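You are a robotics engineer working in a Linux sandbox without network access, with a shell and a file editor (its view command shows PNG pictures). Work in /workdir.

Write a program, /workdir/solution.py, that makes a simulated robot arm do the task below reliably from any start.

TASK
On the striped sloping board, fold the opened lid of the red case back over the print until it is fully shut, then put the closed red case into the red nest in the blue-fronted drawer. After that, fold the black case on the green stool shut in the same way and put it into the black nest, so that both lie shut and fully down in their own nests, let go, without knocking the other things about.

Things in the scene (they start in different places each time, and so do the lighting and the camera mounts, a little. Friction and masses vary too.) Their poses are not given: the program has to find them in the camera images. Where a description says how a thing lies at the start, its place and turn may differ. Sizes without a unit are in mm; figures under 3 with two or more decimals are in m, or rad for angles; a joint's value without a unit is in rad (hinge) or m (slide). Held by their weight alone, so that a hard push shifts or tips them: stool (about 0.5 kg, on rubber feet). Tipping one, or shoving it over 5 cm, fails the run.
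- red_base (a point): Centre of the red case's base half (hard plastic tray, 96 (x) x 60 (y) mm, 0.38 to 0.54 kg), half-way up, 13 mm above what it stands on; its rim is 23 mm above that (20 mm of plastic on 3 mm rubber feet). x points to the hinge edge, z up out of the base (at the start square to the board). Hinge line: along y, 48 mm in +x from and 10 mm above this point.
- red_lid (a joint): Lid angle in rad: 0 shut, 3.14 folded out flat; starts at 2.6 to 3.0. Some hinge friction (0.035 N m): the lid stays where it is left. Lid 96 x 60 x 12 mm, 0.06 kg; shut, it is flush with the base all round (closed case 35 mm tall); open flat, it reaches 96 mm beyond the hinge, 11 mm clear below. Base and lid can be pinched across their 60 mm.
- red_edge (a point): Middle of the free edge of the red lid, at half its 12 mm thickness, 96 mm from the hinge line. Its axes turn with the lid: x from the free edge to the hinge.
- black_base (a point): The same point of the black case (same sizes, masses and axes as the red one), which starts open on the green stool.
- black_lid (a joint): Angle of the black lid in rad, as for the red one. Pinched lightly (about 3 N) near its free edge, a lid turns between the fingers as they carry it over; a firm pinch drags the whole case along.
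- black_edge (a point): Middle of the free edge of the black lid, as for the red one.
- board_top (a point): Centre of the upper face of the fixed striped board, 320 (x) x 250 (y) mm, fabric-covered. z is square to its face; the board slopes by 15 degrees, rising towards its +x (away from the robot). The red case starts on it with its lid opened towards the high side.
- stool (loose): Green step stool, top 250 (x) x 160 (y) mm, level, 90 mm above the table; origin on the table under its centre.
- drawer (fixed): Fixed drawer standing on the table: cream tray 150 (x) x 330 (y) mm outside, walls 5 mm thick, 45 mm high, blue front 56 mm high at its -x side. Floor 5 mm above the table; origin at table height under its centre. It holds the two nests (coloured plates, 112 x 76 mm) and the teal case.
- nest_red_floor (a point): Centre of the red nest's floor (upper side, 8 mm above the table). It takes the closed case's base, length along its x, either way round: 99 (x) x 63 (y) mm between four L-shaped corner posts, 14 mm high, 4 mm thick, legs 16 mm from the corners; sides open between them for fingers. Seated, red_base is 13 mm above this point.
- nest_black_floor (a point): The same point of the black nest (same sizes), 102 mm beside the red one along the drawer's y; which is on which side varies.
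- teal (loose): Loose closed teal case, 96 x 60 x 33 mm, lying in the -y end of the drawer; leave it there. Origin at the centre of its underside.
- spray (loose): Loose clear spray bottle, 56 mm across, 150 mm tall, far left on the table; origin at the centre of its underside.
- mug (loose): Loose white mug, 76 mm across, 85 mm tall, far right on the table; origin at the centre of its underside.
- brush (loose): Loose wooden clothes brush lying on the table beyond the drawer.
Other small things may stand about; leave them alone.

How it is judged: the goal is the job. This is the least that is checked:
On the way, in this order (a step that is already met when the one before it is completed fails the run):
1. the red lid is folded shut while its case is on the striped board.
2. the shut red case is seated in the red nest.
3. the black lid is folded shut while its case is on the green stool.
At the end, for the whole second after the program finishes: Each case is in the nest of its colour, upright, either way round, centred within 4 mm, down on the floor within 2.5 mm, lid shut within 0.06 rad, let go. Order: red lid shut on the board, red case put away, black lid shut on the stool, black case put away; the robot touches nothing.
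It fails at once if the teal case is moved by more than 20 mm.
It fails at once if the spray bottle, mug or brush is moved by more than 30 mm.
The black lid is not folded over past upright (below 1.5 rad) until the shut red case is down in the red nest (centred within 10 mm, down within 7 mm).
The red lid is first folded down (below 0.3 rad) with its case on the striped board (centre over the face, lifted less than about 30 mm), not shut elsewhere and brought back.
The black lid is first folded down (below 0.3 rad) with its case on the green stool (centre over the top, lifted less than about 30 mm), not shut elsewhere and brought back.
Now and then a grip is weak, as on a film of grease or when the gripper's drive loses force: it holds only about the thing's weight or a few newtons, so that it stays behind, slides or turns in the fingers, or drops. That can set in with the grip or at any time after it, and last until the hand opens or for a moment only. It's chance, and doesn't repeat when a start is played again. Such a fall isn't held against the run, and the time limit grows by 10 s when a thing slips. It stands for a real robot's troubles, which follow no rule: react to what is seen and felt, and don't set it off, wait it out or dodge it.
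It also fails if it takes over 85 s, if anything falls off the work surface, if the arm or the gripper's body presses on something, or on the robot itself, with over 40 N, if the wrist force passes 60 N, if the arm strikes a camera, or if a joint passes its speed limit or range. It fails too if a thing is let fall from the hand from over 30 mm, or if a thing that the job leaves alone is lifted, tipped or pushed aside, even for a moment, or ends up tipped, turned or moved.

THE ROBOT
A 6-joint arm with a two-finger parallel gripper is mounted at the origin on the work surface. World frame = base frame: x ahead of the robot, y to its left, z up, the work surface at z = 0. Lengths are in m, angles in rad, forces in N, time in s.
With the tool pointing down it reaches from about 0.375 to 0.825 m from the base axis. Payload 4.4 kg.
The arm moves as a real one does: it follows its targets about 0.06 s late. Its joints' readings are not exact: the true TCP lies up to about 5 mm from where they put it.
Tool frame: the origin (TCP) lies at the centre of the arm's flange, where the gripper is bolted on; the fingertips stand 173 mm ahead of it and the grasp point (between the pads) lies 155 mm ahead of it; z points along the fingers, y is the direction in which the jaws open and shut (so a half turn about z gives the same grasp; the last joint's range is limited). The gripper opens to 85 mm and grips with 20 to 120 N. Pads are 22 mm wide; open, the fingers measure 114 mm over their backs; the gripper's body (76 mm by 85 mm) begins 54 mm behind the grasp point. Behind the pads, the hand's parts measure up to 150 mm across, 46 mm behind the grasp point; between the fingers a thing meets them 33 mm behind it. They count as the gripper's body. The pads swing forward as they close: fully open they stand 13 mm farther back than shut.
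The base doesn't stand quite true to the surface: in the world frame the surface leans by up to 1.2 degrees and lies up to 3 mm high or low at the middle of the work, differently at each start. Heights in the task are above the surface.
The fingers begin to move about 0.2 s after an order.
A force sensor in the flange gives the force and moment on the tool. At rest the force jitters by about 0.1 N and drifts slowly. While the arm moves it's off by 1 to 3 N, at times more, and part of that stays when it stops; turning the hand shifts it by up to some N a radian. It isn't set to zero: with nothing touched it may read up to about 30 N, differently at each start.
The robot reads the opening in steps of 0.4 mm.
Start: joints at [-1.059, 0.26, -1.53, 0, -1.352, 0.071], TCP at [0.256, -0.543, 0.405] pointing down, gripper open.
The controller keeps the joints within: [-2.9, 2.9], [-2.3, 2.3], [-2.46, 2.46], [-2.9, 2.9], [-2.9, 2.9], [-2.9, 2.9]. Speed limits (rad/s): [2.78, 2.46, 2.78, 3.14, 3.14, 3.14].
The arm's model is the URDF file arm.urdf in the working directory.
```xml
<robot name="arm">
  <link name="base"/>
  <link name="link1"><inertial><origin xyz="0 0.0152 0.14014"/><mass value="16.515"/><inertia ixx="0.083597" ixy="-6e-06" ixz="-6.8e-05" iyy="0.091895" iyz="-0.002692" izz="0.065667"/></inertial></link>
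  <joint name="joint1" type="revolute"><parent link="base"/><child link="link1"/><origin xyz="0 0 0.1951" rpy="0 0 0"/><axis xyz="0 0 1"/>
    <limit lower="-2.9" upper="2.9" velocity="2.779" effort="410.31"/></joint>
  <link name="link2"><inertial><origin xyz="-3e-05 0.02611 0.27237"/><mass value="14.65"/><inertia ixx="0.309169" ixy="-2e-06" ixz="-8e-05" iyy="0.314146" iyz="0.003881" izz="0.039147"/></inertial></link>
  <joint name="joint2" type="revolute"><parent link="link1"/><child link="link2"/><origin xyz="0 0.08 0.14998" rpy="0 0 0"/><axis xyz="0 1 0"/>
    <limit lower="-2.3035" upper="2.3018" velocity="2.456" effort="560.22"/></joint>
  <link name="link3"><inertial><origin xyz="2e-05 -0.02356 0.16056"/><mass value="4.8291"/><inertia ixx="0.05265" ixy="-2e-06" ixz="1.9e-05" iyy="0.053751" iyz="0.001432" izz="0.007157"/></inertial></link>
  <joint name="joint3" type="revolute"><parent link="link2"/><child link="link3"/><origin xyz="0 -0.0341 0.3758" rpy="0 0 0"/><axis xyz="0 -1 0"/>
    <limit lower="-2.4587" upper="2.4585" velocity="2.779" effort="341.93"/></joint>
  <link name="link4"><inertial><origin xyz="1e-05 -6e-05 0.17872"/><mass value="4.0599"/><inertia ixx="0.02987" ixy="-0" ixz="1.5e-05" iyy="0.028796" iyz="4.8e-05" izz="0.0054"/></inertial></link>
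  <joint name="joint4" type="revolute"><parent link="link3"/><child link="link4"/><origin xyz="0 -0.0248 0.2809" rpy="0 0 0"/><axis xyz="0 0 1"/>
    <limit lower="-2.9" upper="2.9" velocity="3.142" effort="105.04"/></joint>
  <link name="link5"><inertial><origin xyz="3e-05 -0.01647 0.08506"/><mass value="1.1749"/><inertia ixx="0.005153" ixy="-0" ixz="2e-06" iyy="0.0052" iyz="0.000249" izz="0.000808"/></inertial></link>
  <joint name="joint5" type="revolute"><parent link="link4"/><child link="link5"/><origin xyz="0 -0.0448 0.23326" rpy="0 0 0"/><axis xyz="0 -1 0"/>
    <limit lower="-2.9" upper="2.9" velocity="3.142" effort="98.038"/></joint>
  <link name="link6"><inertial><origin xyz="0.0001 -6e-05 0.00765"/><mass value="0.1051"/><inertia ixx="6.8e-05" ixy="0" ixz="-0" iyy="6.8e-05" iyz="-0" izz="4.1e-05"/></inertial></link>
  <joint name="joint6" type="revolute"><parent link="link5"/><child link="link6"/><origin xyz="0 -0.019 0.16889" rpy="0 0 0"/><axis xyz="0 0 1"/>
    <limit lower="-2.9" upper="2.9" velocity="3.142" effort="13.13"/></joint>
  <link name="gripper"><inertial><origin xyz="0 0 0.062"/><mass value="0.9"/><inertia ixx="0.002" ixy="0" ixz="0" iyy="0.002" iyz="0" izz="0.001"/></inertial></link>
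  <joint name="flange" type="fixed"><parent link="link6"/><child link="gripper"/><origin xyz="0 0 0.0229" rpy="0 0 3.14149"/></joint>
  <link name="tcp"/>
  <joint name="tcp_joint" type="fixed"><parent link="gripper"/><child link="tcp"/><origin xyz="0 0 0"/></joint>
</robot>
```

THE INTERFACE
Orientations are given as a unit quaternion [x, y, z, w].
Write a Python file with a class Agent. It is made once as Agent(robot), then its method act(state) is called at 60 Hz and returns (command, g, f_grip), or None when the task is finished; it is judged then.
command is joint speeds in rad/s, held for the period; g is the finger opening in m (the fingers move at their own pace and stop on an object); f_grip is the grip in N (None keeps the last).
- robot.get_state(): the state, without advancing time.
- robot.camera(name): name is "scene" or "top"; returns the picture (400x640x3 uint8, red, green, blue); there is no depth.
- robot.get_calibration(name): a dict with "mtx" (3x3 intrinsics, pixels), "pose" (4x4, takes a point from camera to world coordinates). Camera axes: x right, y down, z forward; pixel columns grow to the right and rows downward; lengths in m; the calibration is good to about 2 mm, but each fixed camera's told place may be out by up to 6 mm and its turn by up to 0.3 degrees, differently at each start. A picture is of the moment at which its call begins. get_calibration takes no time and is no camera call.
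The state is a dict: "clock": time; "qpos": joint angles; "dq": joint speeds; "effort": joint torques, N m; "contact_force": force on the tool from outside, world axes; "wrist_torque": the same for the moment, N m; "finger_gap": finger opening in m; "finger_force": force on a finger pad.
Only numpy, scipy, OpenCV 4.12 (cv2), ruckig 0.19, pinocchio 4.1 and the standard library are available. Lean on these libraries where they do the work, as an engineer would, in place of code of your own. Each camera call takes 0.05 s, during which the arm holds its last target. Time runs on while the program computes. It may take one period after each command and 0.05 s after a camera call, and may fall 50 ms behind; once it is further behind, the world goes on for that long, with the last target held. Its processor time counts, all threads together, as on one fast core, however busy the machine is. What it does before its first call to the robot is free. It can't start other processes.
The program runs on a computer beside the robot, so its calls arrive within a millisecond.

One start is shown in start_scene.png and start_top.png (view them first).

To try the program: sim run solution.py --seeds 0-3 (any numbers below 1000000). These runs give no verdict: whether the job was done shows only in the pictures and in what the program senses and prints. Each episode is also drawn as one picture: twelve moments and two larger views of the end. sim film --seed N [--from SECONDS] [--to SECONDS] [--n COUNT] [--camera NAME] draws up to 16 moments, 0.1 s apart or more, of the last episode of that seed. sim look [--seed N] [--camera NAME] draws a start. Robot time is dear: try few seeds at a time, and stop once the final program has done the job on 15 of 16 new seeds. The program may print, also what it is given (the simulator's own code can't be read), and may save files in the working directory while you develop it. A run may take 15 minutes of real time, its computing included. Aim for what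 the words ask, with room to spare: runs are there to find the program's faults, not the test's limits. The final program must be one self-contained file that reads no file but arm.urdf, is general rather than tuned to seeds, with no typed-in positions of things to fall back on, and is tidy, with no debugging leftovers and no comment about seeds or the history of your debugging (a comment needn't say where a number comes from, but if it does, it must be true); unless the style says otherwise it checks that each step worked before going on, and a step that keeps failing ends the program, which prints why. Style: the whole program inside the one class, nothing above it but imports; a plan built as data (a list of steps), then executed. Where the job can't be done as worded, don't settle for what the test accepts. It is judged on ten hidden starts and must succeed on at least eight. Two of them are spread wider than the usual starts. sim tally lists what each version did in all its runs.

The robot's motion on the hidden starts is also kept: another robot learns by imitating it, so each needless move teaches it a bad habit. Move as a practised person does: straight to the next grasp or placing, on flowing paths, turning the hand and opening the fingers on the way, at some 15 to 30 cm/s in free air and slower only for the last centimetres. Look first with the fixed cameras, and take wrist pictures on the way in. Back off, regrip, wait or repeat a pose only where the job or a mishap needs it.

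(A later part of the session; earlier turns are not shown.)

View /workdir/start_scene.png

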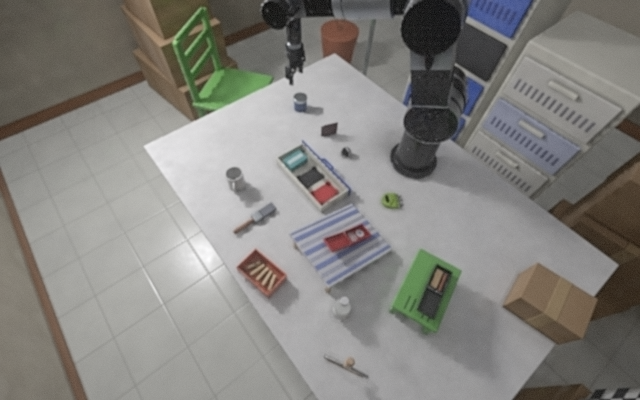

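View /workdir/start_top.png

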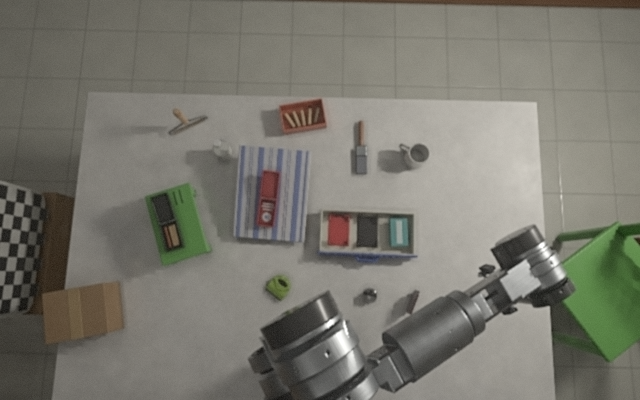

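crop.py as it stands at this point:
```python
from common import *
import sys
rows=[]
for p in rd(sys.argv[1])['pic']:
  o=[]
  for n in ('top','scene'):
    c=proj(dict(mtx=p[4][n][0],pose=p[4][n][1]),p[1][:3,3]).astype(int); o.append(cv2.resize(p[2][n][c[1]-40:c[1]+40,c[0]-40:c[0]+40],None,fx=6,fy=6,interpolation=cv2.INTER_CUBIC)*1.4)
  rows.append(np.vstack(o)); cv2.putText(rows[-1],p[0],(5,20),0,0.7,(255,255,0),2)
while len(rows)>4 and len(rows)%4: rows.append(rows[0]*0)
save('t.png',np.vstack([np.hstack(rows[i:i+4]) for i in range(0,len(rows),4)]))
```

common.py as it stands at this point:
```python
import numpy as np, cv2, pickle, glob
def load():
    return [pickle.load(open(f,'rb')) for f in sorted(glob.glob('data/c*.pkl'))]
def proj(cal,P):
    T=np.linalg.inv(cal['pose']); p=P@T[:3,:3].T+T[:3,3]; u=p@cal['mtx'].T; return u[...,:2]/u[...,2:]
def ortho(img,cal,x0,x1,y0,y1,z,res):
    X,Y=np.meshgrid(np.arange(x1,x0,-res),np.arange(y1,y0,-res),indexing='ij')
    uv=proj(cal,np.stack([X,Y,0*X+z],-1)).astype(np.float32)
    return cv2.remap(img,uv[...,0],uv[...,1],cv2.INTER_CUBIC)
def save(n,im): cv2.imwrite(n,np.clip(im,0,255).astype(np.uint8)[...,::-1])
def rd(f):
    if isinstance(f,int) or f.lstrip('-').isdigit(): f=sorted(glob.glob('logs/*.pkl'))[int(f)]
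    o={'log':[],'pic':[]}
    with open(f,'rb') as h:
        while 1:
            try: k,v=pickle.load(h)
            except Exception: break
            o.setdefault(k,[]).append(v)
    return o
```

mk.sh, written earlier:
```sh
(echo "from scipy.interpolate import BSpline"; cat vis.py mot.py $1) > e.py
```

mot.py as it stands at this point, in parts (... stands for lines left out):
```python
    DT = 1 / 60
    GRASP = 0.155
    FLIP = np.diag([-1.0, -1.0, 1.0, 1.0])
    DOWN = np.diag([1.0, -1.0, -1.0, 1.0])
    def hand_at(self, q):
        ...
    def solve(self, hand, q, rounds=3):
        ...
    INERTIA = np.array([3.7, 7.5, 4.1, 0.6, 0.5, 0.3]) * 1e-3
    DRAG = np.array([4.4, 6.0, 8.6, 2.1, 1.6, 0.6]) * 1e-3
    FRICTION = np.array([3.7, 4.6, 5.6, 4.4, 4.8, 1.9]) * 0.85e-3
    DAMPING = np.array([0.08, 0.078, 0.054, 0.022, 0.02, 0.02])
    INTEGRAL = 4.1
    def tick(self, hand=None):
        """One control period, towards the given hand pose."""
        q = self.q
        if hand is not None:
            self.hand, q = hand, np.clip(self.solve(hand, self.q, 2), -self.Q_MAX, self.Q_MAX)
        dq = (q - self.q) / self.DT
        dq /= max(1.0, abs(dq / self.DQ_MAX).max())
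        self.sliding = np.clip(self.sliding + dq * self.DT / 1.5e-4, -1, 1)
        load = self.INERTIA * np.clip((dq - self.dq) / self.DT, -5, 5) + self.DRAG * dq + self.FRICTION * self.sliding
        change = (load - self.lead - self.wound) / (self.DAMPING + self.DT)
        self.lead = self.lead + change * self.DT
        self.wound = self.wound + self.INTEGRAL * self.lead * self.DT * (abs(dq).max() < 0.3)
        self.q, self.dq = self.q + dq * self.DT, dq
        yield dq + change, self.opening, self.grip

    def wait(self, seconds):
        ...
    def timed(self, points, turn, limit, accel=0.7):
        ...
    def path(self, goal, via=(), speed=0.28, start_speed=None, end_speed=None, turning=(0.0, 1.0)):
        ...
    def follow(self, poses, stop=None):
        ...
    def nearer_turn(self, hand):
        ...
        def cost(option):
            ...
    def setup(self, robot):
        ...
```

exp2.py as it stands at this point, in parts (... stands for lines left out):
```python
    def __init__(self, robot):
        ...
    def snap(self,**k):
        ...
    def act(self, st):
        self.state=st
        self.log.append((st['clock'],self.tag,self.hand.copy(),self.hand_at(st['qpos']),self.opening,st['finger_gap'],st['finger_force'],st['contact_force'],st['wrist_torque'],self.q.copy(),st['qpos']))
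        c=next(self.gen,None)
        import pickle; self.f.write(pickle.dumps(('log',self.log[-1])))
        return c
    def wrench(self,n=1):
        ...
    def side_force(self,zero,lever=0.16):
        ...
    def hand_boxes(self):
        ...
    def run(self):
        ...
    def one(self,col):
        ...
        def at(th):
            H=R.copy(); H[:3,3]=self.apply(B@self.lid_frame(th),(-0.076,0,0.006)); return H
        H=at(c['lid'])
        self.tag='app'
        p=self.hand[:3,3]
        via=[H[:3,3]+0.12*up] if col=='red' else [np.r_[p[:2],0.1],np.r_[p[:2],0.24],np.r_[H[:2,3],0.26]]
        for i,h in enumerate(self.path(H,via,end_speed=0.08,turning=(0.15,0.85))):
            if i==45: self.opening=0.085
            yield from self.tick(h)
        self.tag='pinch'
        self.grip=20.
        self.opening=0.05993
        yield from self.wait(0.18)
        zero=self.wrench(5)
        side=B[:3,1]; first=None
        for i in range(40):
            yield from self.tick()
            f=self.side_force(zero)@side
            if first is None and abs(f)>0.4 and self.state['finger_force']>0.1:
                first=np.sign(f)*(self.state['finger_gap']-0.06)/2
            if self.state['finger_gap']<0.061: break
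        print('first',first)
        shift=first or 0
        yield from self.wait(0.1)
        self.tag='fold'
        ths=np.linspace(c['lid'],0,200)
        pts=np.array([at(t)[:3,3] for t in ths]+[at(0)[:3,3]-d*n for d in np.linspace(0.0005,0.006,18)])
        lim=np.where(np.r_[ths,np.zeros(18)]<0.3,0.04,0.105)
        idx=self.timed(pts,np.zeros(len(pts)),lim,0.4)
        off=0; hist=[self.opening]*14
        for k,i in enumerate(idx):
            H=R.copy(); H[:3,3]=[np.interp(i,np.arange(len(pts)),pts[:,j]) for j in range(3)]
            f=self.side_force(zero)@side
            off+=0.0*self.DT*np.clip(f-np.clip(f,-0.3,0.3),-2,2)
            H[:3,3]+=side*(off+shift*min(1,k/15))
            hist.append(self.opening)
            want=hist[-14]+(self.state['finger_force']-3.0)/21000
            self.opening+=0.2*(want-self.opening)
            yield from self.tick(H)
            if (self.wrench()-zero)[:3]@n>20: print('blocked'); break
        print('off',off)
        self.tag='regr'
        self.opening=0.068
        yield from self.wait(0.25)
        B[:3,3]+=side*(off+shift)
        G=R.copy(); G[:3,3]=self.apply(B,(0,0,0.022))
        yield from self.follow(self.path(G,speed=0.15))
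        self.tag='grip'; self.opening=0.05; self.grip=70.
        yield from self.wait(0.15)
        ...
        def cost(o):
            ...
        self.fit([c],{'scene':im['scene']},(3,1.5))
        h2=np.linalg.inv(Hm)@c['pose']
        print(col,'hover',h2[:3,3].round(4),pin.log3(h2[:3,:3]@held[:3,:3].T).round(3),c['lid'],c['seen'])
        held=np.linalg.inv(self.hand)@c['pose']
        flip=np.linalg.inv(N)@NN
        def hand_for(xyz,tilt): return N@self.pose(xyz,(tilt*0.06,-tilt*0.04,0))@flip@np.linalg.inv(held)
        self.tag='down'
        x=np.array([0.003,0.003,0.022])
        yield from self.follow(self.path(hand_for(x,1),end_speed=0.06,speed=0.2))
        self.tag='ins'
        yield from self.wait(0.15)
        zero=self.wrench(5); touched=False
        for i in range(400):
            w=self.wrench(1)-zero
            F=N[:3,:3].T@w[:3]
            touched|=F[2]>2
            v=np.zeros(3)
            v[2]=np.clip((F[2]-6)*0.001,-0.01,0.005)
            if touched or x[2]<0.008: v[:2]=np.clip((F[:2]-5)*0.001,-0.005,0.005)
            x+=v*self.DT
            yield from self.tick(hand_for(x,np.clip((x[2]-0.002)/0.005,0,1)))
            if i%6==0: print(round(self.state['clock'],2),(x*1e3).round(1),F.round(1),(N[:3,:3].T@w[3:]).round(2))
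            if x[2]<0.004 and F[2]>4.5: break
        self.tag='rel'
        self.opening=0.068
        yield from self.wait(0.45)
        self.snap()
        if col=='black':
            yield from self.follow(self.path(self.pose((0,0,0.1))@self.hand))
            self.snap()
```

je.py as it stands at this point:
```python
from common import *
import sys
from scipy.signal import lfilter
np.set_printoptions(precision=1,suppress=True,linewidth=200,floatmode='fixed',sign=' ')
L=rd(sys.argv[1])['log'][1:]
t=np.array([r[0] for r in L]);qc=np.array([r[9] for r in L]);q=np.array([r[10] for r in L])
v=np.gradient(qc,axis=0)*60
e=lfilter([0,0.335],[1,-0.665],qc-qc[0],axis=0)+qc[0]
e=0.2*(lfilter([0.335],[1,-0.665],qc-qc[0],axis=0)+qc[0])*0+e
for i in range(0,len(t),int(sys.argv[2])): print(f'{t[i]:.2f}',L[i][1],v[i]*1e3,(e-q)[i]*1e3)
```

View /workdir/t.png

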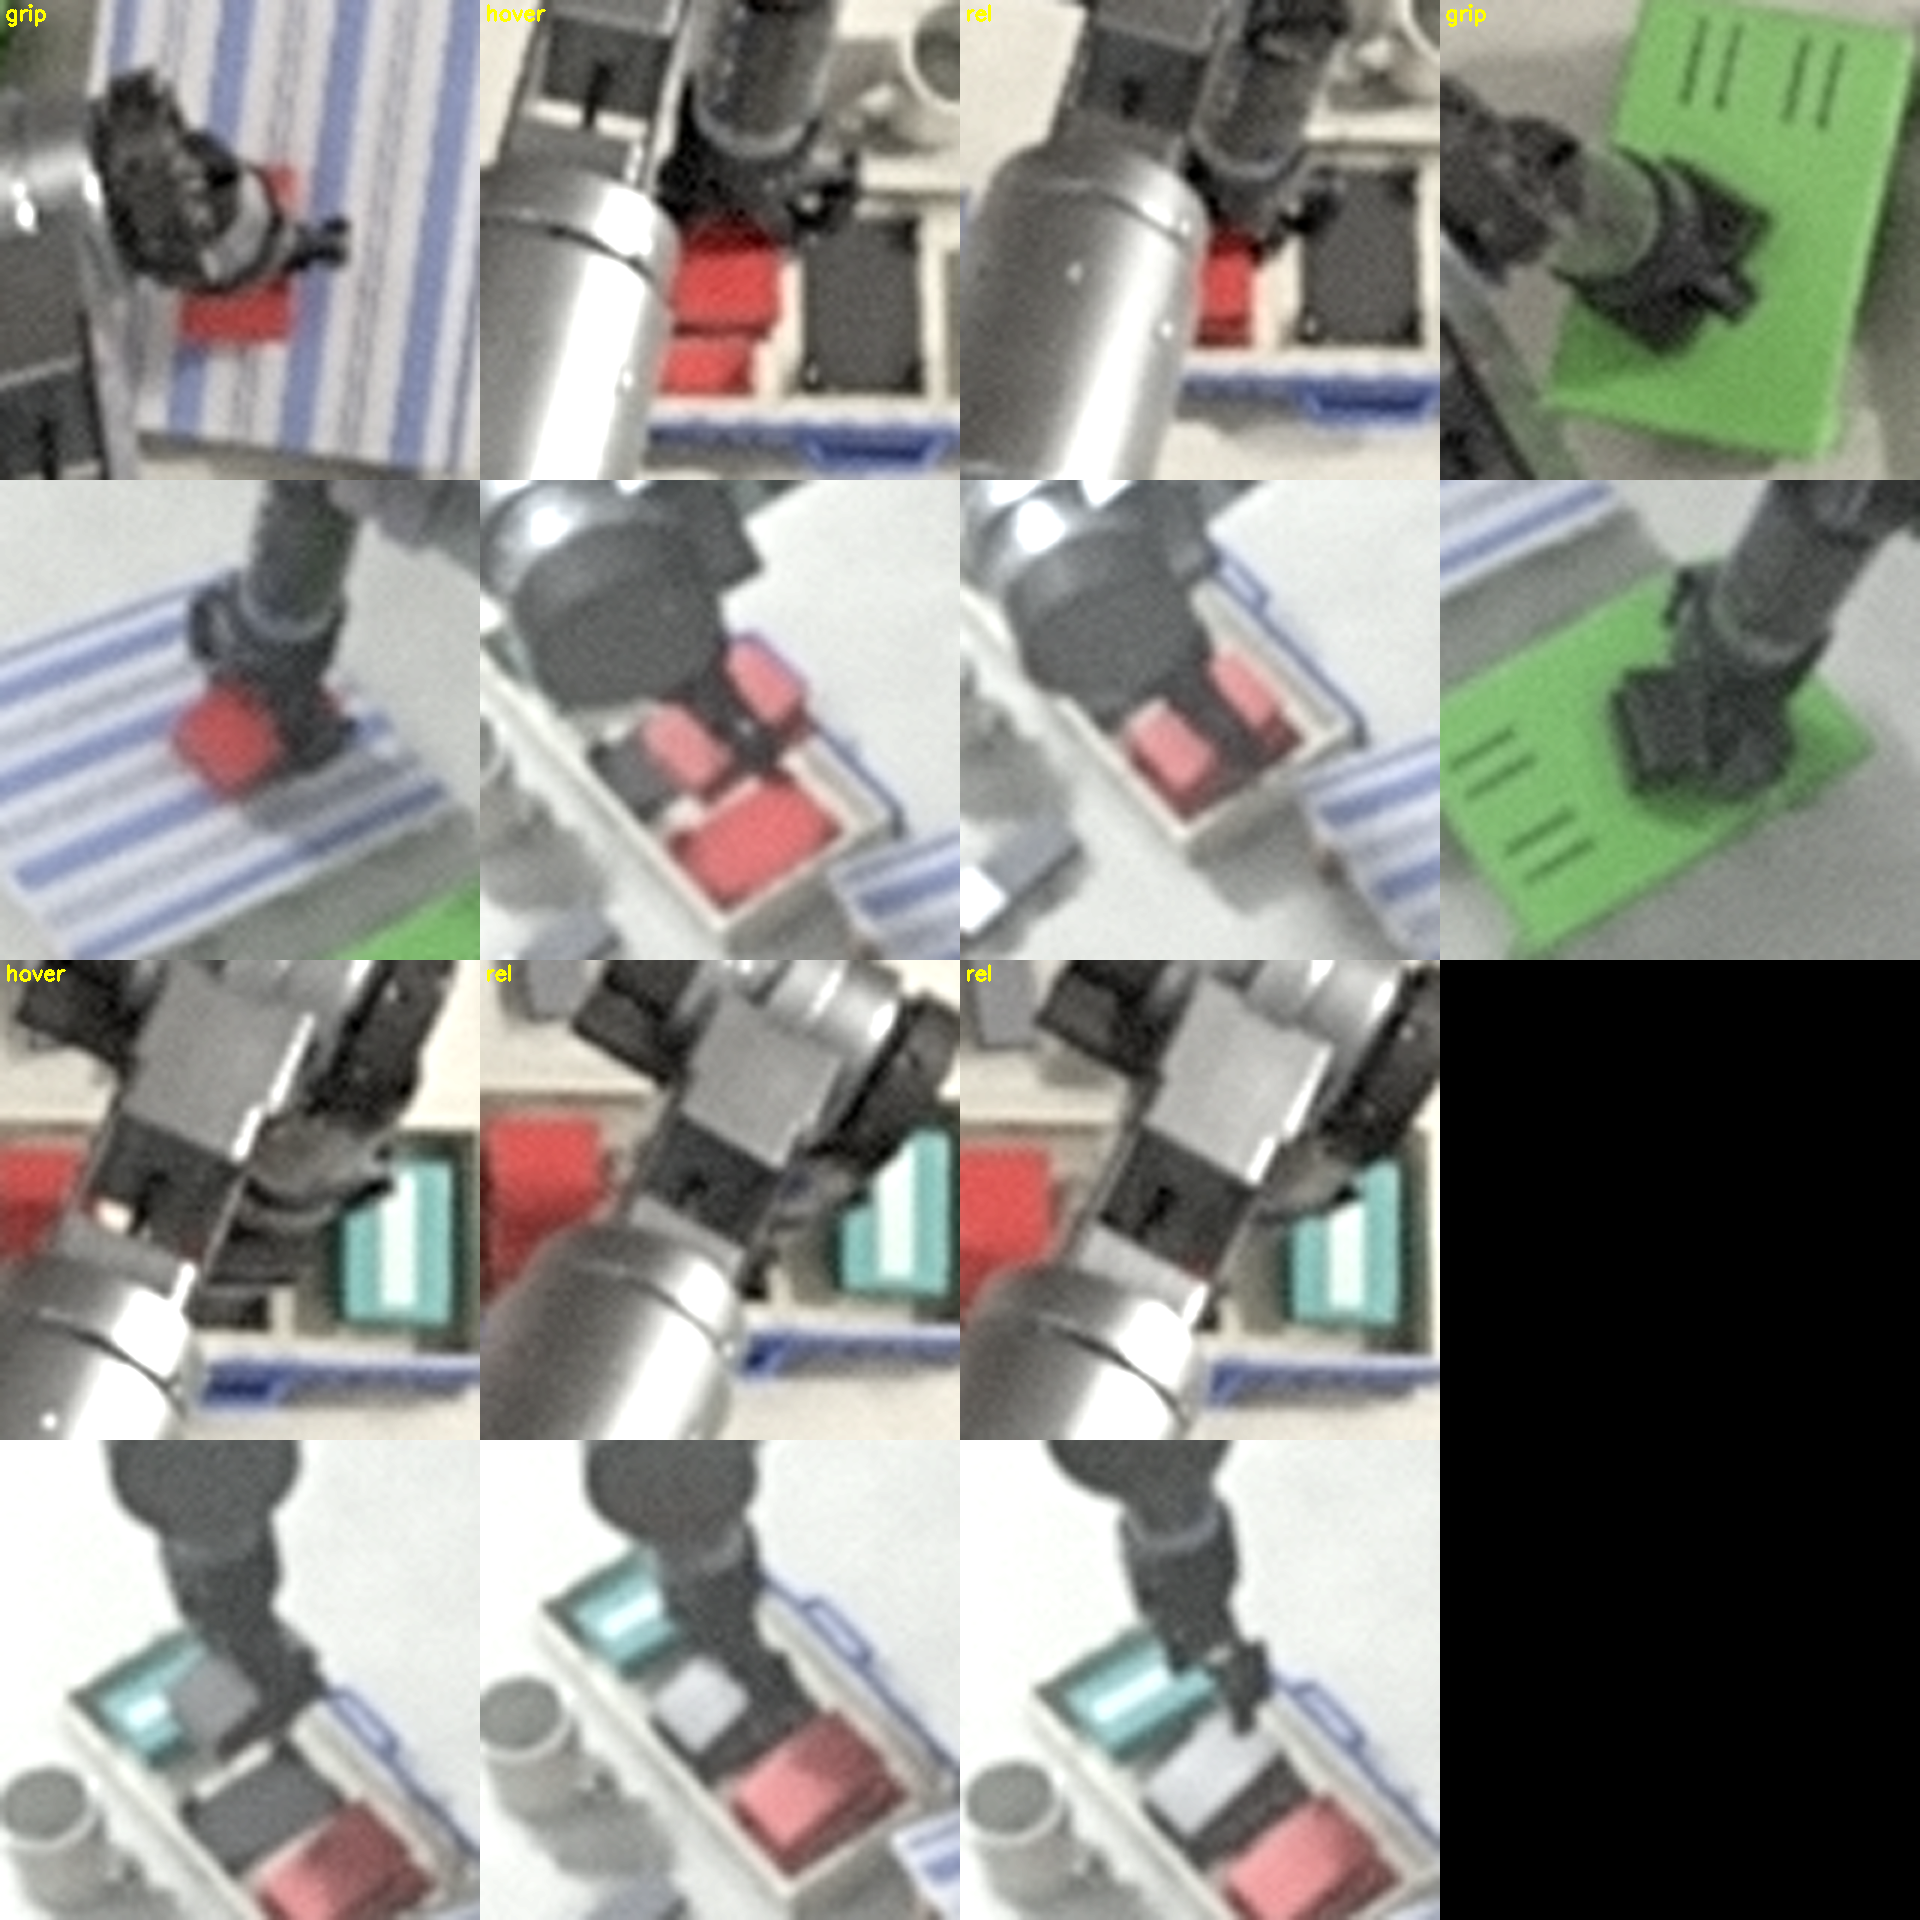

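```bash
cd /workdir; python3 - <<'E'
s=open('mot.py').read()
s=s.replace("* (abs(dq).max() < 0.3)","* (abs(dq).max() < 0.3) * (not self.touching)")
s+="        self.touching=False\n"
open('mot.py','w').write(s)
s=open('exp2.py').read()
s=s.replace("self.q.copy(),st['qpos']))","self.q.copy(),st['qpos'],st['dq'],st['effort'],self.lead.copy(),self.wound.copy()))")
s=s.replace("            hist.append(self.opening)","            self.touching=np.linalg.norm((self.wrench(3)-zero)[:3])>4\n            hist.append(self.opening)").replace("        self.tag='regr'\n","        self.tag='regr'; self.touching=False\n")
a=s.index("        x=np.array([0.003"); b=s.index("        self.tag='rel'")
s=s[:a]+'''        ray=N[:3,:3].T@(self.cameras['scene'][1][:3,3]-N[:3,3]); ray/=ray[2]
        x=np.array([0.001,0.001,0.011])+0.009*ray
        yield from self.follow(self.path(hand_for(x,1),end_speed=0.06,speed=0.2))
        self.tag='ins'
        yield from self.wait(0.15)
        zero=self.wrench(5); still=0
        for i in range(400):
            w=self.wrench(2)-zero
            F=N[:3,:3].T@w[:3]
            self.touching=np.linalg.norm(F)>4
            side=np.clip((3+0.7*F[2]-F[:2])/3,0,1)*(F[:2]<8)
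            down=np.clip((5+1.2*np.maximum(F[:2],0).sum()-F[2])/4,0,1)*(F[2]<20)
            v=-0.012*ray*np.r_[side*(x[:2]>-0.006),down]
            x+=v*self.DT
            yield from self.tick(hand_for(x,1))
            if i%4==0: print(round(self.state['clock'],2),(x*1e3).round(1),((N[:3,:3].T@(self.hand_at(self.state['qpos'])-self.hand)[:3,3])*1e3).round(1),F.round(1),(N[:3,:3].T@w[3:]).round(2))
            still=still+1 if np.linalg.norm(v)<0.001 else 0
            if still>20: break
        self.touching=False
'''+s[b:]
open('exp2.py','w').write(s)
E
sh mk.sh exp2.py; sim run e.py --seeds 1-1; python3 crop.py -1
cat > t5.py <<'E'
from common import *
import pinocchio as pin,sys
from scipy.signal import lfilter
np.set_printoptions(precision=1,suppress=True,linewidth=200,floatmode='fixed',sign=' ')
L=rd(-1)['log'][1:]
c=lambda k:np.array([r[k] for r in L])
t,qc,q,dq,tau,lead,wound,F=c(0),c(9),c(10),c(11),c(12),c(13),c(14),c(7)
m=pin.buildModelFromUrdf('/workdir/arm.urdf');d=m.createData()
g=np.array([pin.computeGeneralizedGravity(m,d,x).copy() for x in q])
tt=np.arange(len(q)*10)/600; I=[]
for j,(kp,kd) in enumerate([(5671,458),(7723,605),(4736,257),(1458,33),(1358,29)]):
    u=np.interp(tt-0.02,tt[::10],(qc+lead)[:,j]); al=1-np.exp(-1/600/.03); f=lfilter([al],[1,al-1],u-u[0])+u[0]; vf=np.gradient(f)*600
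    I.append(((tau-g)[:,j]-kp*(f[::10]-q[:,j])-kd*(vf[::10]-dq[:,j]))/kp)
I=np.array(I).T
for i in range(0,len(t),8):
    if L[i][1] in('fold','ins','pinch'): print(f'{t[i]:.2f}',L[i][1],I[i]*1e3,wound[i,:5]*1e3,F[i]-F[[k for k in range(i) if L[k][1] in('app','down')][-1]],round(abs(dq[i]).max(),2),round(L[i][6],1))
E
python3 t5.py
```

View /workdir/t.png

```text
seed 1: ran (31.46 s, 0.72 s of it while the program computed)
  peaks (forces smoothed over 0.04 s; joint_speed as a share of its limit): {'wrist_N': 49.25, 'joint_speed': 0.3}
  printed:
    first -0.0087
    blocked
    off 0.0
    red held [ 0.0006 -0.0077  0.0226] [ 0.001 -0.001  0.003] -0.08039509175109126 {'top': np.float64(0.8055555555555556), 'scene': np.float64(0.16)}
    red hover [ 0.0039 -0.0091  0.0218] [ 0.    -0.005  0.   ] -0.0035318164195985704 {'scene': np.float64(0.4642857142857143)}
    12.19 [ 3.7  5.8 19.8] [ 0.5 -0.   0.7] [-0.1  0.1  0.1] [ 0.01 -0.   -0.  ]
    12.26 [ 3.5  5.4 19. ] [0.8 0.4 1.4] [-1.2  0.3  0.7] [ 0.05  0.21 -0.02]
    12.32 [ 3.2  5.  18.2] [0.9 0.5 1.5] [-1.4  1.7  1. ] [ 0.25  0.27 -0.  ]
    12.39 [ 3.   4.9 17.4] [0.9 0.3 1.4] [-0.2  2.4  0.2] [0.4  0.02 0.04]
    12.46 [ 2.8  4.6 16.6] [0.8 0.3 1.2] [1.  1.7 1.2] [ 0.34 -0.13 -0.01]
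    12.53 [ 2.5  4.2 15.8] [0.7 0.3 1.2] [0.9 1.1 2.1] [ 0.21 -0.06  0.01]
    12.59 [ 2.3  3.8 15. ] [0.7 0.3 1.2] [0.6 0.8 0.5] [ 0.07 -0.06  0.08]
    12.66 [ 2.1  3.6 14.2] [0.8 0.2 1.2] [1.8 2.6 2.1] [ 0.47 -0.16 -0.1 ]
    12.72 [ 1.8  3.2 13.4] [1.1 0.4 1.3] [4.3 4.3 5.7] [ 0.94 -0.36 -0.36]
    12.79 [ 1.6  2.9 12.6] [1.3 0.6 1.6] [ 5.5  8.  12.1] [ 1.88 -0.19 -0.66]
    12.86 [ 1.3  2.9 11.8] [1.7 0.5 2.1] [ 5.7  8.8 14.4] [ 2.13  0.01 -0.84]
    12.93 [ 1.1  2.5 11. ] [2.  0.9 2.5] [ 6.8  7.5 17.9] [ 2.03  0.16 -0.92]
    12.99 [ 0.9  2.5 10.6] [2.2 0.7 2.4] [ 8.1 11.6 21.3] [ 2.97  0.19 -1.3 ]
    13.06 [ 0.9  2.5 10.6] [2.2 0.7 2.3] [ 8.3 10.6 21.8] [ 2.81  0.21 -1.31]
    13.12 [ 0.8  2.5 10.6] [2.3 0.7 2.3] [ 8.  10.6 21. ] [ 2.77  0.27 -1.31]
    13.19 [ 0.6  2.5 10.6] [2.5 0.8 2.2] [ 8.  10.4 21.6] [ 2.8   0.27 -1.3 ]
    13.26 [ 0.6  2.5 10.6] [2.5 0.8 2. ] [11.3  9.9 26. ] [ 2.88 -0.05 -1.41]
    13.32 [ 0.6  2.5 10.6] [2.5 0.7 2. ] [11.1 10.1 26. ] [ 2.88 -0.04 -1.4 ]
    13.39 [ 0.6  2.5 10.6] [2.5 0.7 2. ] [11.1 10.2 25.9] [ 2.88 -0.04 -1.41]
    13.46 [ 0.6  2.5 10.6] [2.5 0.7 2. ] [11.2 10.1 25.7] [ 2.88 -0.04 -1.42]
    13.53 [ 0.6  2.5 10.6] [2.5 0.7 2. ] [11.1 10.2 25.9] [ 2.88 -0.04 -1.41]
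    first -0.007538999999999997
    blocked
    off 0.0
    black held [-0.002  -0.0047  0.0222] [-0.001  0.001  0.002] -0.06453841337359754 {'top': np.float64(0.8), 'scene': np.float64(0.5666666666666667)}
    black hover [-0.0073 -0.009   0.0223] [0.    0.007 0.   ] 0.0 {'scene': np.float64(0.43333333333333335)}
    26.74 [ 3.7  6.6 19.8] [ 0.3 -0.1  0.9] [-0.1 -0.  -0.1] [-0. -0.  0.]
    26.81 [ 3.5  6.1 19. ] [0.4 0.3 1.5] [0.5 1.  0.8] [ 0.13 -0.13  0.05]
    26.88 [ 3.2  6.1 18.2] [ 0.4 -0.1  1.9] [-1.2  5.8  0.8] [1.   0.11 0.35]
    26.94 [ 3.   6.1 17.4] [ 0.9 -0.5  2.1] [-0.3  3.  -0.1] [0.55 0.09 0.2 ]
    27.01 [ 2.9  6.1 16.6] [ 0.8 -0.7  2.3] [ 1.6  1.3 -4.2] [ 0.23 -0.09  0.09]
    27.07 [ 2.9  6.1 15.8] [ 0.7 -0.7  2.3] [ 2.7  0.9 -6.5] [ 0.18 -0.12  0.06]
    27.14 [ 2.9  6.1 15. ] [ 0.7 -0.8  2.1] [ 3.3  0.  -7.6] [ 0.14 -0.17  0.05]
    27.21 [ 2.9  6.1 14.2] [ 0.6 -0.7  1.8] [ 3.7  0.4 -8.6] [ 0.15 -0.17  0.06]
    27.27 [ 2.9  6.1 13.4] [ 0.4 -0.7  1.3] [ 4.   0.1 -9.4] [ 0.1  -0.23  0.03]
    27.34 [ 2.9  6.1 12.6] [ 0.4 -0.4  0.9] [ 4.7 -1.9 -9.9] [-0.23 -0.29 -0.09]
    27.41 [ 2.9  6.1 11.8] [ 0.4 -0.4  0.8] [ 5.7 -0.8 -9.8] [-0.07 -0.5  -0.03]
    27.48 [ 2.9  6.1 11. ] [ 0.5 -0.5  0.8] [ 6.6  0.3 -9.5] [ 0.14 -0.68  0.07]
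    27.54 [ 2.9  6.  10.2] [ 0.5 -0.4  1.1] [ 6.   1.2 -0.4] [ 0.66 -0.57  0.11]
    27.61 [2.7 5.5 9.7] [0.7 0.1 1.3] [ 3.8  2.3 15.1] [ 1.22 -0.29  0.19]
    27.68 [2.5 5.  9.6] [0.9 0.5 1.3] [ 4.4  5.9 15.2] [ 1.92 -0.44  0.17]
    27.74 [2.2 4.5 9.1] [1.1 0.9 1.8] [ 6.   7.8 16. ] [ 2.25 -0.72  0.23]
    27.81 [2.  4.5 8.4] [1.5 0.9 2.5] [ 2.  11.6 18.6] [ 3.03 -0.02  0.37]
    27.88 [1.7 4.5 8.2] [1.8 0.8 2.7] [-0.6 11.9 18.5] [3.08 0.47 0.41]
    27.94 [1.5 4.5 8.1] [2.  0.8 2.6] [-0.  11.9 26.2] [3.28 0.31 0.4 ]
    28.01 [1.2 4.5 8.1] [2.2 0.8 2.4] [ 1.2 12.  34.5] [3.49 0.01 0.4 ]
    28.07 [1.  4.5 8.1] [2.4 0.8 2.5] [ 2.2 11.8 28.7] [ 3.34 -0.12  0.36]
    28.14 [0.7 4.5 8.1] [2.6 0.8 2.5] [ 4.2 11.3 25.6] [ 3.24 -0.44  0.29]
    28.21 [0.5 4.5 8.1] [2.8 0.8 2.5] [ 6.4 11.1 23.7] [ 3.14 -0.78  0.26]
    28.27 [0.2 4.5 8.1] [3.1 0.8 2.6] [ 8.  10.8 21.9] [ 3.06 -1.08  0.19]
    28.34 [0.2 4.5 8.1] [3.  0.8 2.6] [ 9.3 10.6 20.8] [ 3.04 -1.29  0.15]
    28.41 [0.2 4.5 8.1] [3.  0.8 2.6] [ 9.4 10.5 20.7] [ 3.03 -1.26  0.17]
    28.48 [0.2 4.5 8.1] [3.  0.8 2.6] [ 9.4 10.5 20.8] [ 3.04 -1.25  0.15]
    28.54 [0.2 4.5 8.1] [3.  0.9 2.6] [ 9.3 10.5 20.9] [ 3.03 -1.25  0.16]
    28.61 [0.2 4.5 8.1] [3.  0.8 2.6] [ 9.4 10.5 20.9] [ 3.03 -1.26  0.16]
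seed 1 drawn, picture: /workdir/pics/film_31_1.png
1 run
4.44 pinch [ 2.7  0.2 -3.1  3.7  4.7] [ 2.5  0.8 -3.4  3.5  3.9] [-0.2 -0.4  0.2] 0.01 0.0
4.58 pinch [ 3.3  1.2 -3.9  3.5  4.7] [ 2.8  2.3 -4.1  3.6  4.0] [ 0.2 -0.3 -0.0] 0.0 0.0
4.71 pinch [ 3.4  2.6 -4.2  3.3  4.8] [ 3.0  3.2 -4.5  3.7  4.0] [ 1.4 -1.9  1.0] 0.0 0.7
4.84 pinch [ 3.4  2.7 -4.4  3.0  4.7] [ 3.1  3.7 -4.7  3.7  4.1] [ 2.1 -1.6  1.4] 0.0 13.1
4.97 fold [ 2.1  1.7 -5.0  2.9  4.6] [ 1.4  1.7 -5.1  3.7  2.9] [ 0.8  2.9  1.3] 0.07 11.5
5.11 fold [-0.7 -3.3 -5.6  2.5  0.7] [-0.8 -3.5 -5.9  3.6 -0.4] [ 0.1  0.4 -1.9] 0.14 4.7
5.24 fold [-1.2 -8.2 -6.2  1.7 -1.8] [-0.1 -7.6 -6.6  2.8 -2.3] [ 0.6  0.9 -1.1] 0.25 0.4
5.38 fold [ 0.8 -9.5 -6.8 -0.2 -3.2] [ 1.6 -8.3 -7.1  1.0 -3.1] [ 0.0 -0.4 -0.5] 0.27 0.0
5.51 fold [ 2.7 -8.6 -7.3 -2.2 -4.0] [ 2.7 -7.6 -7.4 -1.1 -3.6] [ 0.4 -0.3  0.4] 0.27 0.0
5.64 fold [ 3.4 -7.8 -7.3 -3.0 -4.4] [ 3.3 -6.7 -7.6 -2.3 -3.8] [ 0.7 -0.0 -0.2] 0.28 0.0
5.78 fold [ 3.9 -7.2 -7.4 -3.1 -4.4] [ 3.5 -5.9 -7.7 -3.0 -3.8] [-0.1  0.3  0.1] 0.28 0.0
5.91 fold [ 4.0 -6.9 -7.5 -2.8 -2.6] [ 3.6 -5.2 -7.7 -3.3 -0.8] [-0.1  0.5 -0.0] 0.28 0.0
6.04 fold [ 4.0 -5.8 -7.5 -2.3  0.8] [ 3.6 -4.6 -7.6 -3.5  1.6] [ 0.4 -0.5  0.7] 0.29 0.0
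6.17 fold [ 4.0 -4.9 -7.3 -1.5  2.7] [ 3.5 -3.9 -7.4 -3.4  2.9] [-0.2 -0.2  0.5] 0.29 0.0
6.31 fold [ 3.6 -4.2 -7.1 -0.3  3.7] [ 3.4 -3.2 -7.1 -2.7  3.6] [ 0.2 -0.3  0.3] 0.28 0.0
6.44 fold [ 3.7 -3.5 -6.8  1.6  4.3] [ 3.3 -2.4 -6.8 -1.3  4.0] [ 0.6 -0.1  0.5] 0.26 0.0
6.58 fold [ 3.7 -2.6 -6.5  2.8  4.7] [ 3.2 -1.6 -6.3  0.7  4.2] [-0.6  0.2  0.8] 0.23 0.0
6.71 fold [ 3.6 -1.3 -5.9  3.3  4.9] [ 3.1  0.3 -5.8  2.1  4.3] [-0.9 -1.0  1.1] 0.21 0.0
6.84 fold [ 3.4  2.4 -5.5  3.1  4.9] [ 3.0  3.5 -5.0  2.9  4.3] [-0.3  0.2 -0.7] 0.2 0.0
6.97 fold [ 3.3  4.3 -4.5  2.5  4.9] [ 2.9  4.2 -4.1  3.3  4.2] [-0.4  0.0  0.3] 0.11 0.0
7.11 fold [ 3.3  4.1 -4.3  1.8  5.1] [ 2.9  4.3 -4.2  3.5  4.2] [-0.3  0.4  0.6] 0.1 0.0
7.24 fold [ 3.4  4.3 -4.5  1.0  5.0] [ 3.0  4.5 -4.4  3.6  4.2] [-0.1 -0.4 -0.0] 0.09 0.0
12.11 ins [-2.9  2.6 -3.9  3.8  4.5] [-2.5  2.7 -4.4  3.5  3.9] [-1.0  0.1  0.6] 0.0 76.3
12.24 ins [-2.7  3.0 -4.4  4.0  4.6] [-2.4  3.2 -4.7  3.3  4.0] [-2.3  0.8  1.3] 0.01 76.3
12.38 ins [-3.2  3.4 -4.7  2.3  5.0] [-2.6  3.7 -4.9  0.8  4.1] [-0.9  2.3  0.6] 0.03 76.3
12.51 ins [-3.6  4.2 -5.0 -0.5  5.0] [-2.9  3.9 -4.9 -1.1  4.1] [-0.7 -0.2  1.1] 0.02 76.2
12.64 ins [-3.8  4.4 -4.7 -2.2  4.9] [-3.1  4.0 -4.9 -2.3  4.1] [ 1.3  3.0  3.1] 0.02 76.4
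12.78 ins [-3.6  4.2 -4.9 -2.9  4.8] [-3.1  4.0 -4.9 -2.5  4.1] [  5.2   8.1  13.2] 0.01 77.4
12.91 ins [-3.7  4.2 -4.9 -2.9  4.8] [-3.1  4.0 -4.9 -2.5  4.1] [  6.4   7.2  18.9] 0.02 78.0
13.04 ins [-3.7  4.1 -4.9 -2.9  4.7] [-3.1  4.0 -4.9 -2.5  4.1] [  8.0  10.2  22.1] 0.0 78.3
13.18 ins [-3.8  4.2 -4.7 -2.9  4.9] [-3.1  4.0 -4.9 -2.5  4.1] [  8.2  10.1  22.8] 0.01 78.2
13.31 ins [-3.8  4.0 -4.7 -2.9  4.9] [-3.1  4.0 -4.9 -2.5  4.1] [ 10.9   9.5  26.6] 0.0 78.7
13.44 ins [-3.9  4.0 -4.8 -2.9  4.9] [-3.1  4.0 -4.9 -2.5  4.1] [ 10.7   9.4  26.4] 0.0 78.7
17.81 pinch [ 3.2  1.7 -4.2 -3.6  4.4] [ 2.9  2.1 -4.4 -3.2  3.7] [ 0.3  0.2  0.4] 0.0 0.0
17.94 pinch [ 3.3  3.3 -4.7 -3.3  4.6] [ 3.1  3.0 -4.6 -3.2  3.9] [ 0.3  0.3  0.4] 0.0 0.0
18.07 pinch [ 3.5  4.1 -5.0 -2.9  4.7] [ 3.1  3.6 -4.7 -3.2  4.0] [ 1.7 -1.9  1.1] 0.0 5.5
18.21 fold [ 2.4  1.9 -6.8 -2.5  4.7] [ 3.2  3.8 -4.7 -3.2  4.0] [ 4.0 -1.5  1.4] 0.0 9.6
18.34 fold [ 1.5  0.4 -6.8 -1.9  4.4] [ 3.2  3.8 -4.7 -3.2  4.0] [ 2.4  2.3 -0.2] 0.1 6.1
18.48 fold [-1.4 -8.0 -7.9 -1.3  0.3] [ 1.2 -1.5 -4.6 -3.1  0.2] [ 0.2  0.7 -1.4] 0.2 0.6
18.61 fold [ 0.5 -7.1 -4.9 -1.2 -2.0] [ 2.0 -4.4 -4.5 -3.4 -1.9] [ 0.7  0.4  0.3] 0.17 0.0
18.74 fold [ 2.6 -6.2 -5.3 -1.1 -3.4] [ 3.0 -5.4 -5.2 -3.5 -3.0] [ 0.3 -0.2  0.5] 0.14 0.0
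18.88 fold [ 3.6 -5.9 -5.9 -0.8 -4.0] [ 3.7 -5.5 -5.8 -3.6 -3.5] [ 0.4 -0.1  0.4] 0.15 0.0
19.01 fold [ 4.1 -6.3 -6.1 -0.6 -4.4] [ 4.1 -5.2 -6.1 -3.7 -3.8] [ 0.3 -0.1 -0.1] 0.17 0.0
19.14 fold [ 4.4 -6.4 -6.4 -0.4 -4.5] [ 4.2 -4.8 -6.3 -3.7 -3.9] [ 0.5 -0.6 -0.0] 0.17 0.0
19.27 fold [ 4.4 -5.9 -6.6 -0.2 -4.7] [ 4.2 -4.4 -6.4 -3.7 -2.9] [ 1.3 -0.1  0.0] 0.15 0.0
19.41 fold [ 4.4 -5.0 -6.5  0.0 -1.1] [ 4.1 -4.0 -6.5 -3.7  0.3] [ 0.5 -0.4  0.2] 0.16 0.0
19.54 fold [ 4.2 -4.7 -6.5  0.2  1.6] [ 4.0 -3.6 -6.5 -3.7  2.2] [ 0.3 -0.6  0.2] 0.17 0.0
19.68 fold [ 4.1 -4.2 -6.5  0.3  3.1] [ 3.8 -3.1 -6.4 -3.7  3.2] [-0.4 -0.5  0.8] 0.17 0.0
19.81 fold [ 4.1 -3.9 -6.3  0.4  3.9] [ 3.6 -2.8 -6.2 -3.7  3.7] [ 0.9 -0.7  0.3] 0.17 0.0
19.94 fold [ 3.8 -3.5 -6.3  0.4  4.4] [ 3.4 -2.3 -6.1 -3.7  4.1] [ 0.4  0.0  0.3] 0.16 0.0
20.07 fold [ 3.7 -1.0 -5.9  0.4  4.7] [ 3.2  0.4 -5.8 -3.7  4.2] [-0.3 -0.0  0.6] 0.18 0.0
20.21 fold [ 3.2  2.2 -5.5  0.4  4.8] [ 2.8  2.7 -5.0 -3.7  4.2] [-0.0  0.5  0.2] 0.13 0.0
20.34 fold [ 3.0  3.6 -4.8  0.5  4.9] [ 2.6  3.5 -4.5 -3.7  4.1] [ 0.5  0.3  0.1] 0.08 0.0
20.48 fold [ 3.1  4.0 -4.9  0.4  4.9] [ 2.7  4.0 -4.6 -3.7  4.2] [ 0.6 -0.0  0.0] 0.08 0.0
26.68 ins [-3.2  3.0 -4.4  4.3  4.7] [-2.3  2.1 -4.7  3.7  3.9] [-0.8  0.1  0.9] 0.0 77.3
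26.81 ins [-3.1  3.3 -4.6  4.3  4.7] [-2.2  3.1 -4.8  3.7  4.0] [-0.9  2.8  1.8] 0.04 77.3
26.94 ins [-3.2  3.0 -4.3  4.3  4.6] [-2.4  3.3 -4.9  3.7  4.1] [-0.5  2.8 -0.5] 0.02 77.1
27.07 ins [-3.3  3.5 -4.4  4.3  4.8] [-2.5  3.6 -4.8  3.7  4.1] [ 2.2  0.6 -6.3] 0.02 76.5
27.21 ins [-3.2  4.2 -4.8  4.6  5.1] [-2.5  3.6 -4.8  3.7  4.1] [ 3.0  0.1 -8.4] 0.02 76.3
27.34 ins [-3.3  4.6 -4.8  4.8  5.2] [-2.5  3.6 -4.8  3.7  4.1] [ 4.1 -2.0 -8.7] 0.03 76.3
27.48 ins [-3.1  4.5 -4.7  4.7  4.9] [-2.5  3.6 -4.8  3.7  4.1] [ 6.2  0.2 -8.3] 0.02 76.3
27.61 ins [-2.9  4.7 -4.7  4.7  4.8] [-2.5  3.6 -4.8  3.7  4.1] [  2.5   2.3  18.5] 0.02 79.1
27.74 ins [-3.2  4.0 -4.7  4.7  4.9] [-2.5  3.6 -4.8  3.7  4.1] [  6.3   8.5  17.3] 0.02 78.9
27.88 ins [-2.8  4.3 -4.9  4.7  4.9] [-2.5  3.6 -4.8  3.7  4.1] [-1.2 12.0 19.6] 0.01 79.1
28.01 ins [-3.1  3.8 -4.8  4.7  4.8] [-2.5  3.6 -4.8  3.7  4.1] [  1.4  11.8  34.2] 0.01 80.7
28.14 ins [-3.1  4.1 -4.8  4.7  4.9] [-2.5  3.6 -4.8  3.7  4.1] [  4.9  10.7  25.8] 0.02 79.9
28.27 ins [-3.1  3.9 -4.7  4.8  4.9] [-2.5  3.6 -4.8  3.7  4.1] [  8.6   9.8  22.2] 0.01 79.5
28.41 ins [-3.1  4.1 -4.7  4.8  5.0] [-2.5  3.6 -4.8  3.7  4.1] [  9.2   9.9  21.5] 0.0 79.4
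28.54 ins [-3.0  4.0 -4.8  4.8  4.9] [-2.5  3.6 -4.8  3.7  4.1] [  9.0   9.6  21.6] 0.0 79.4
```

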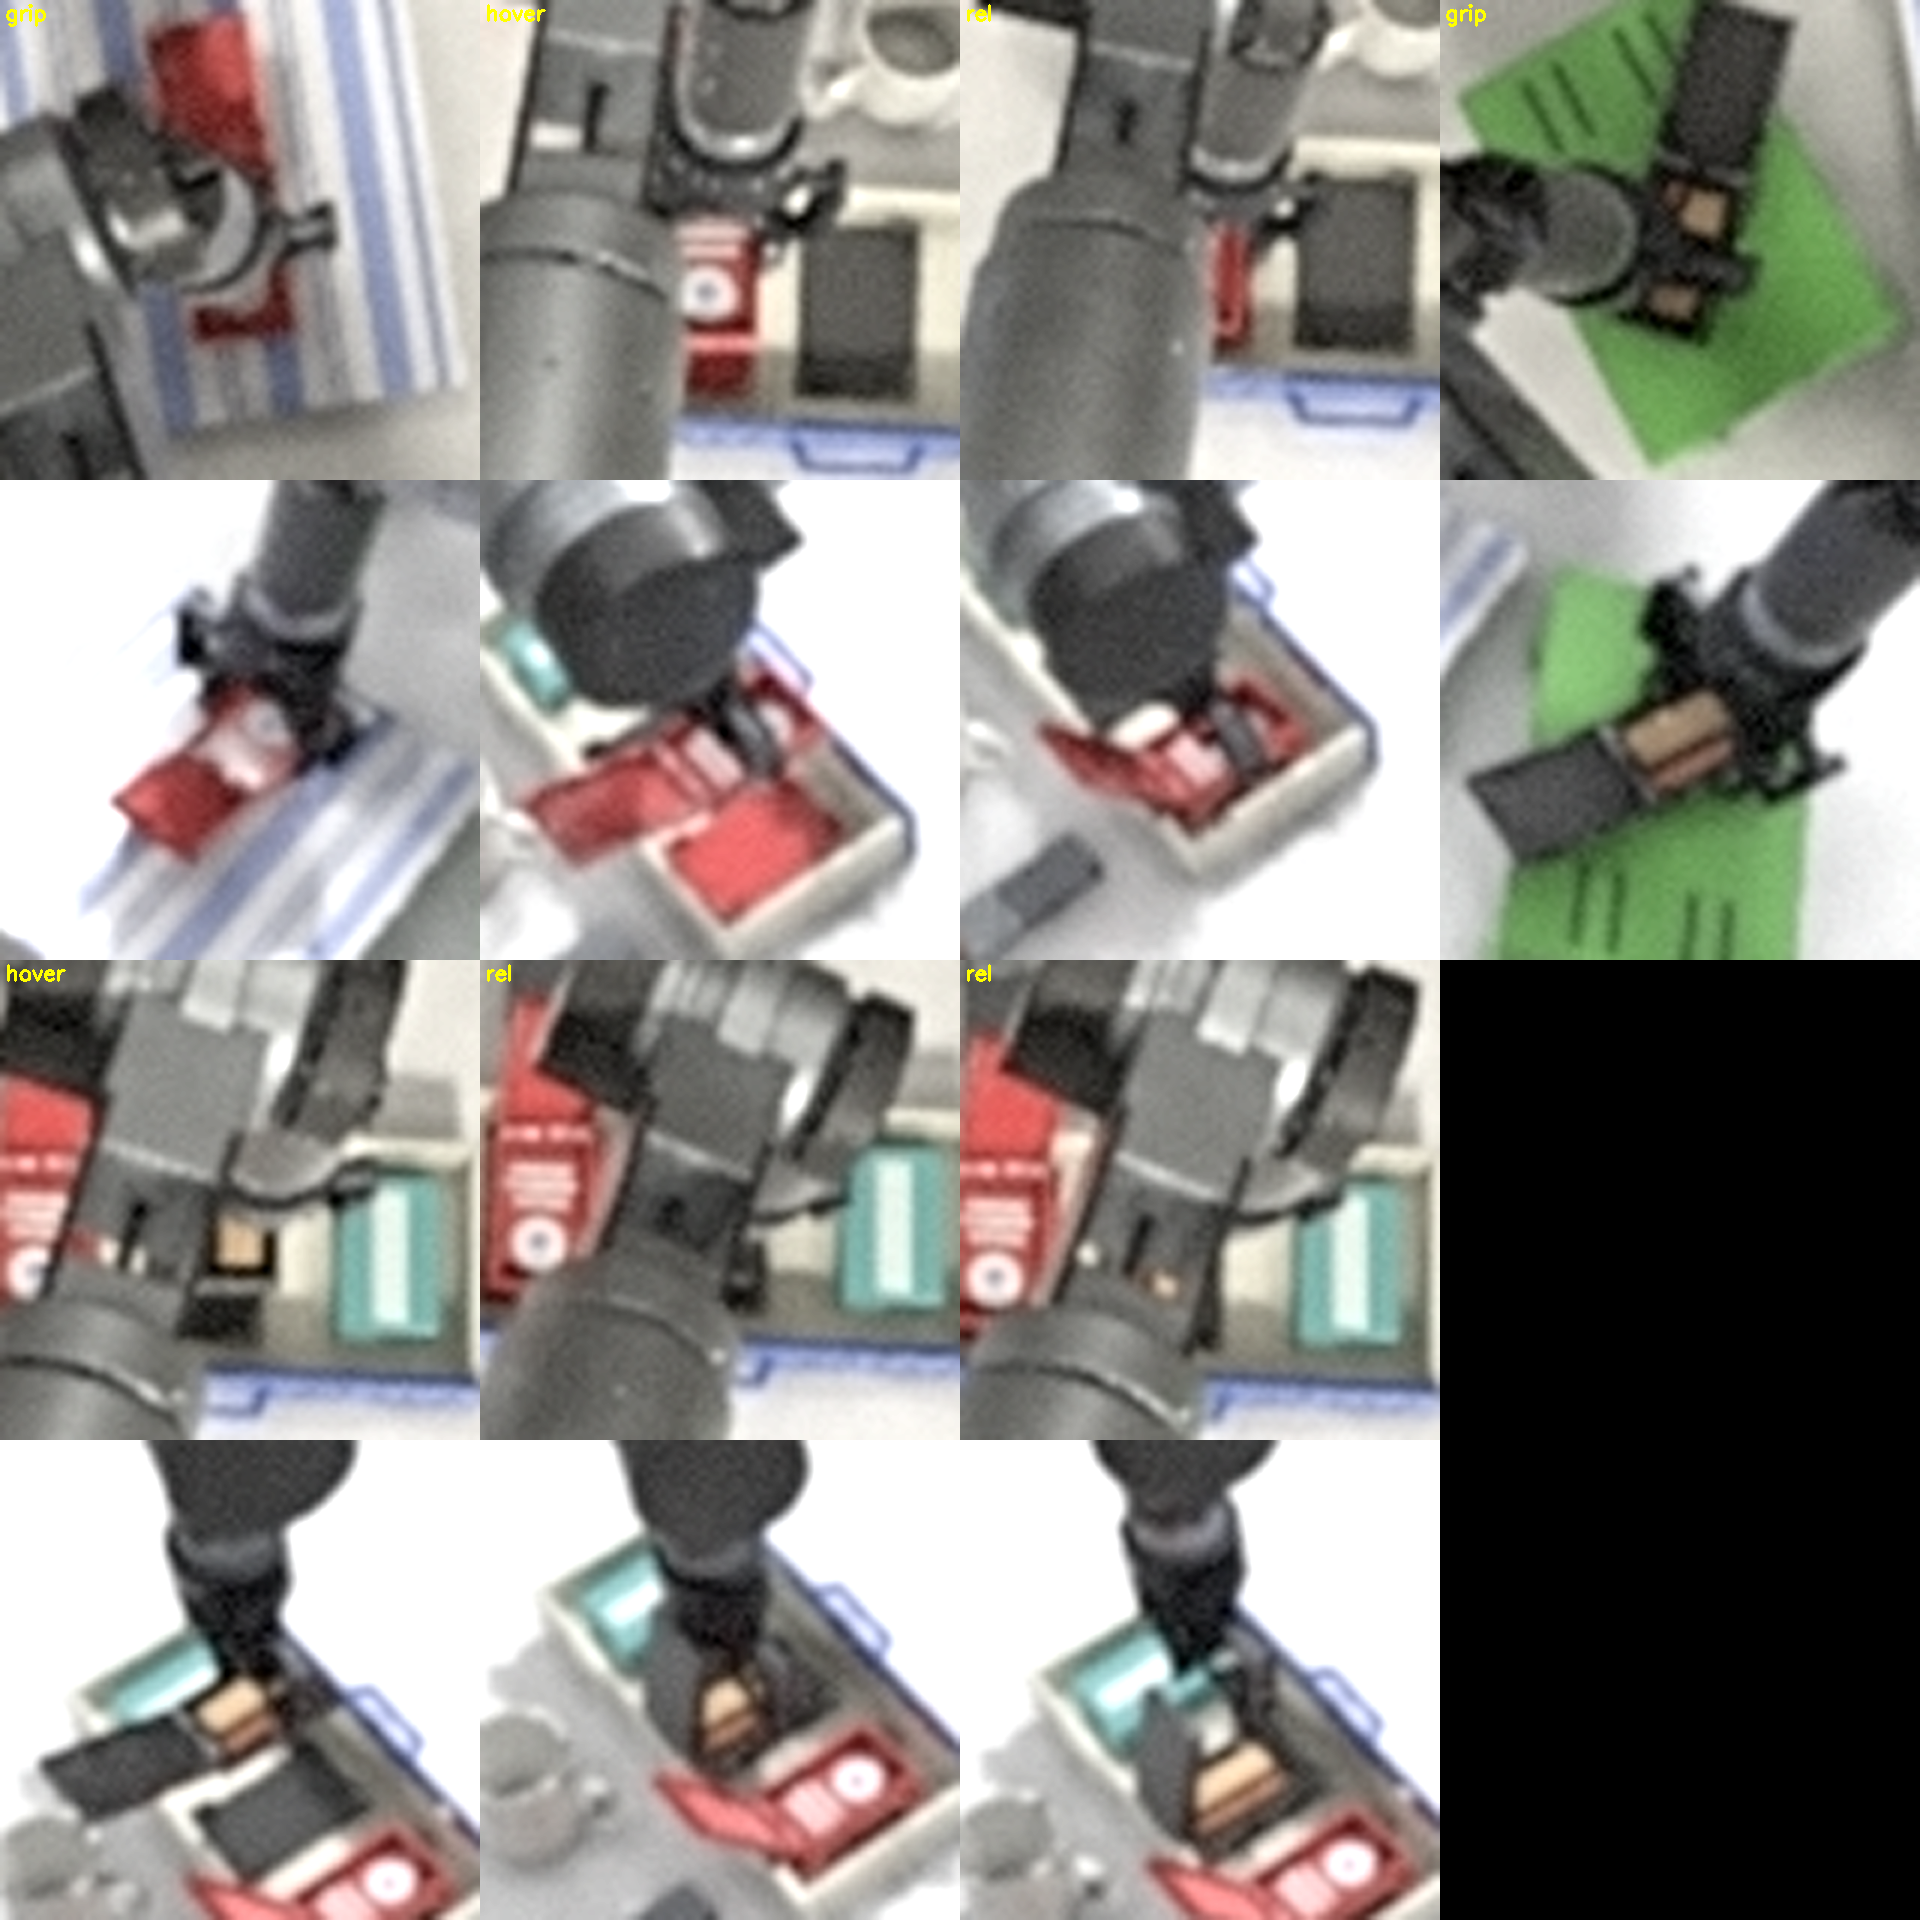

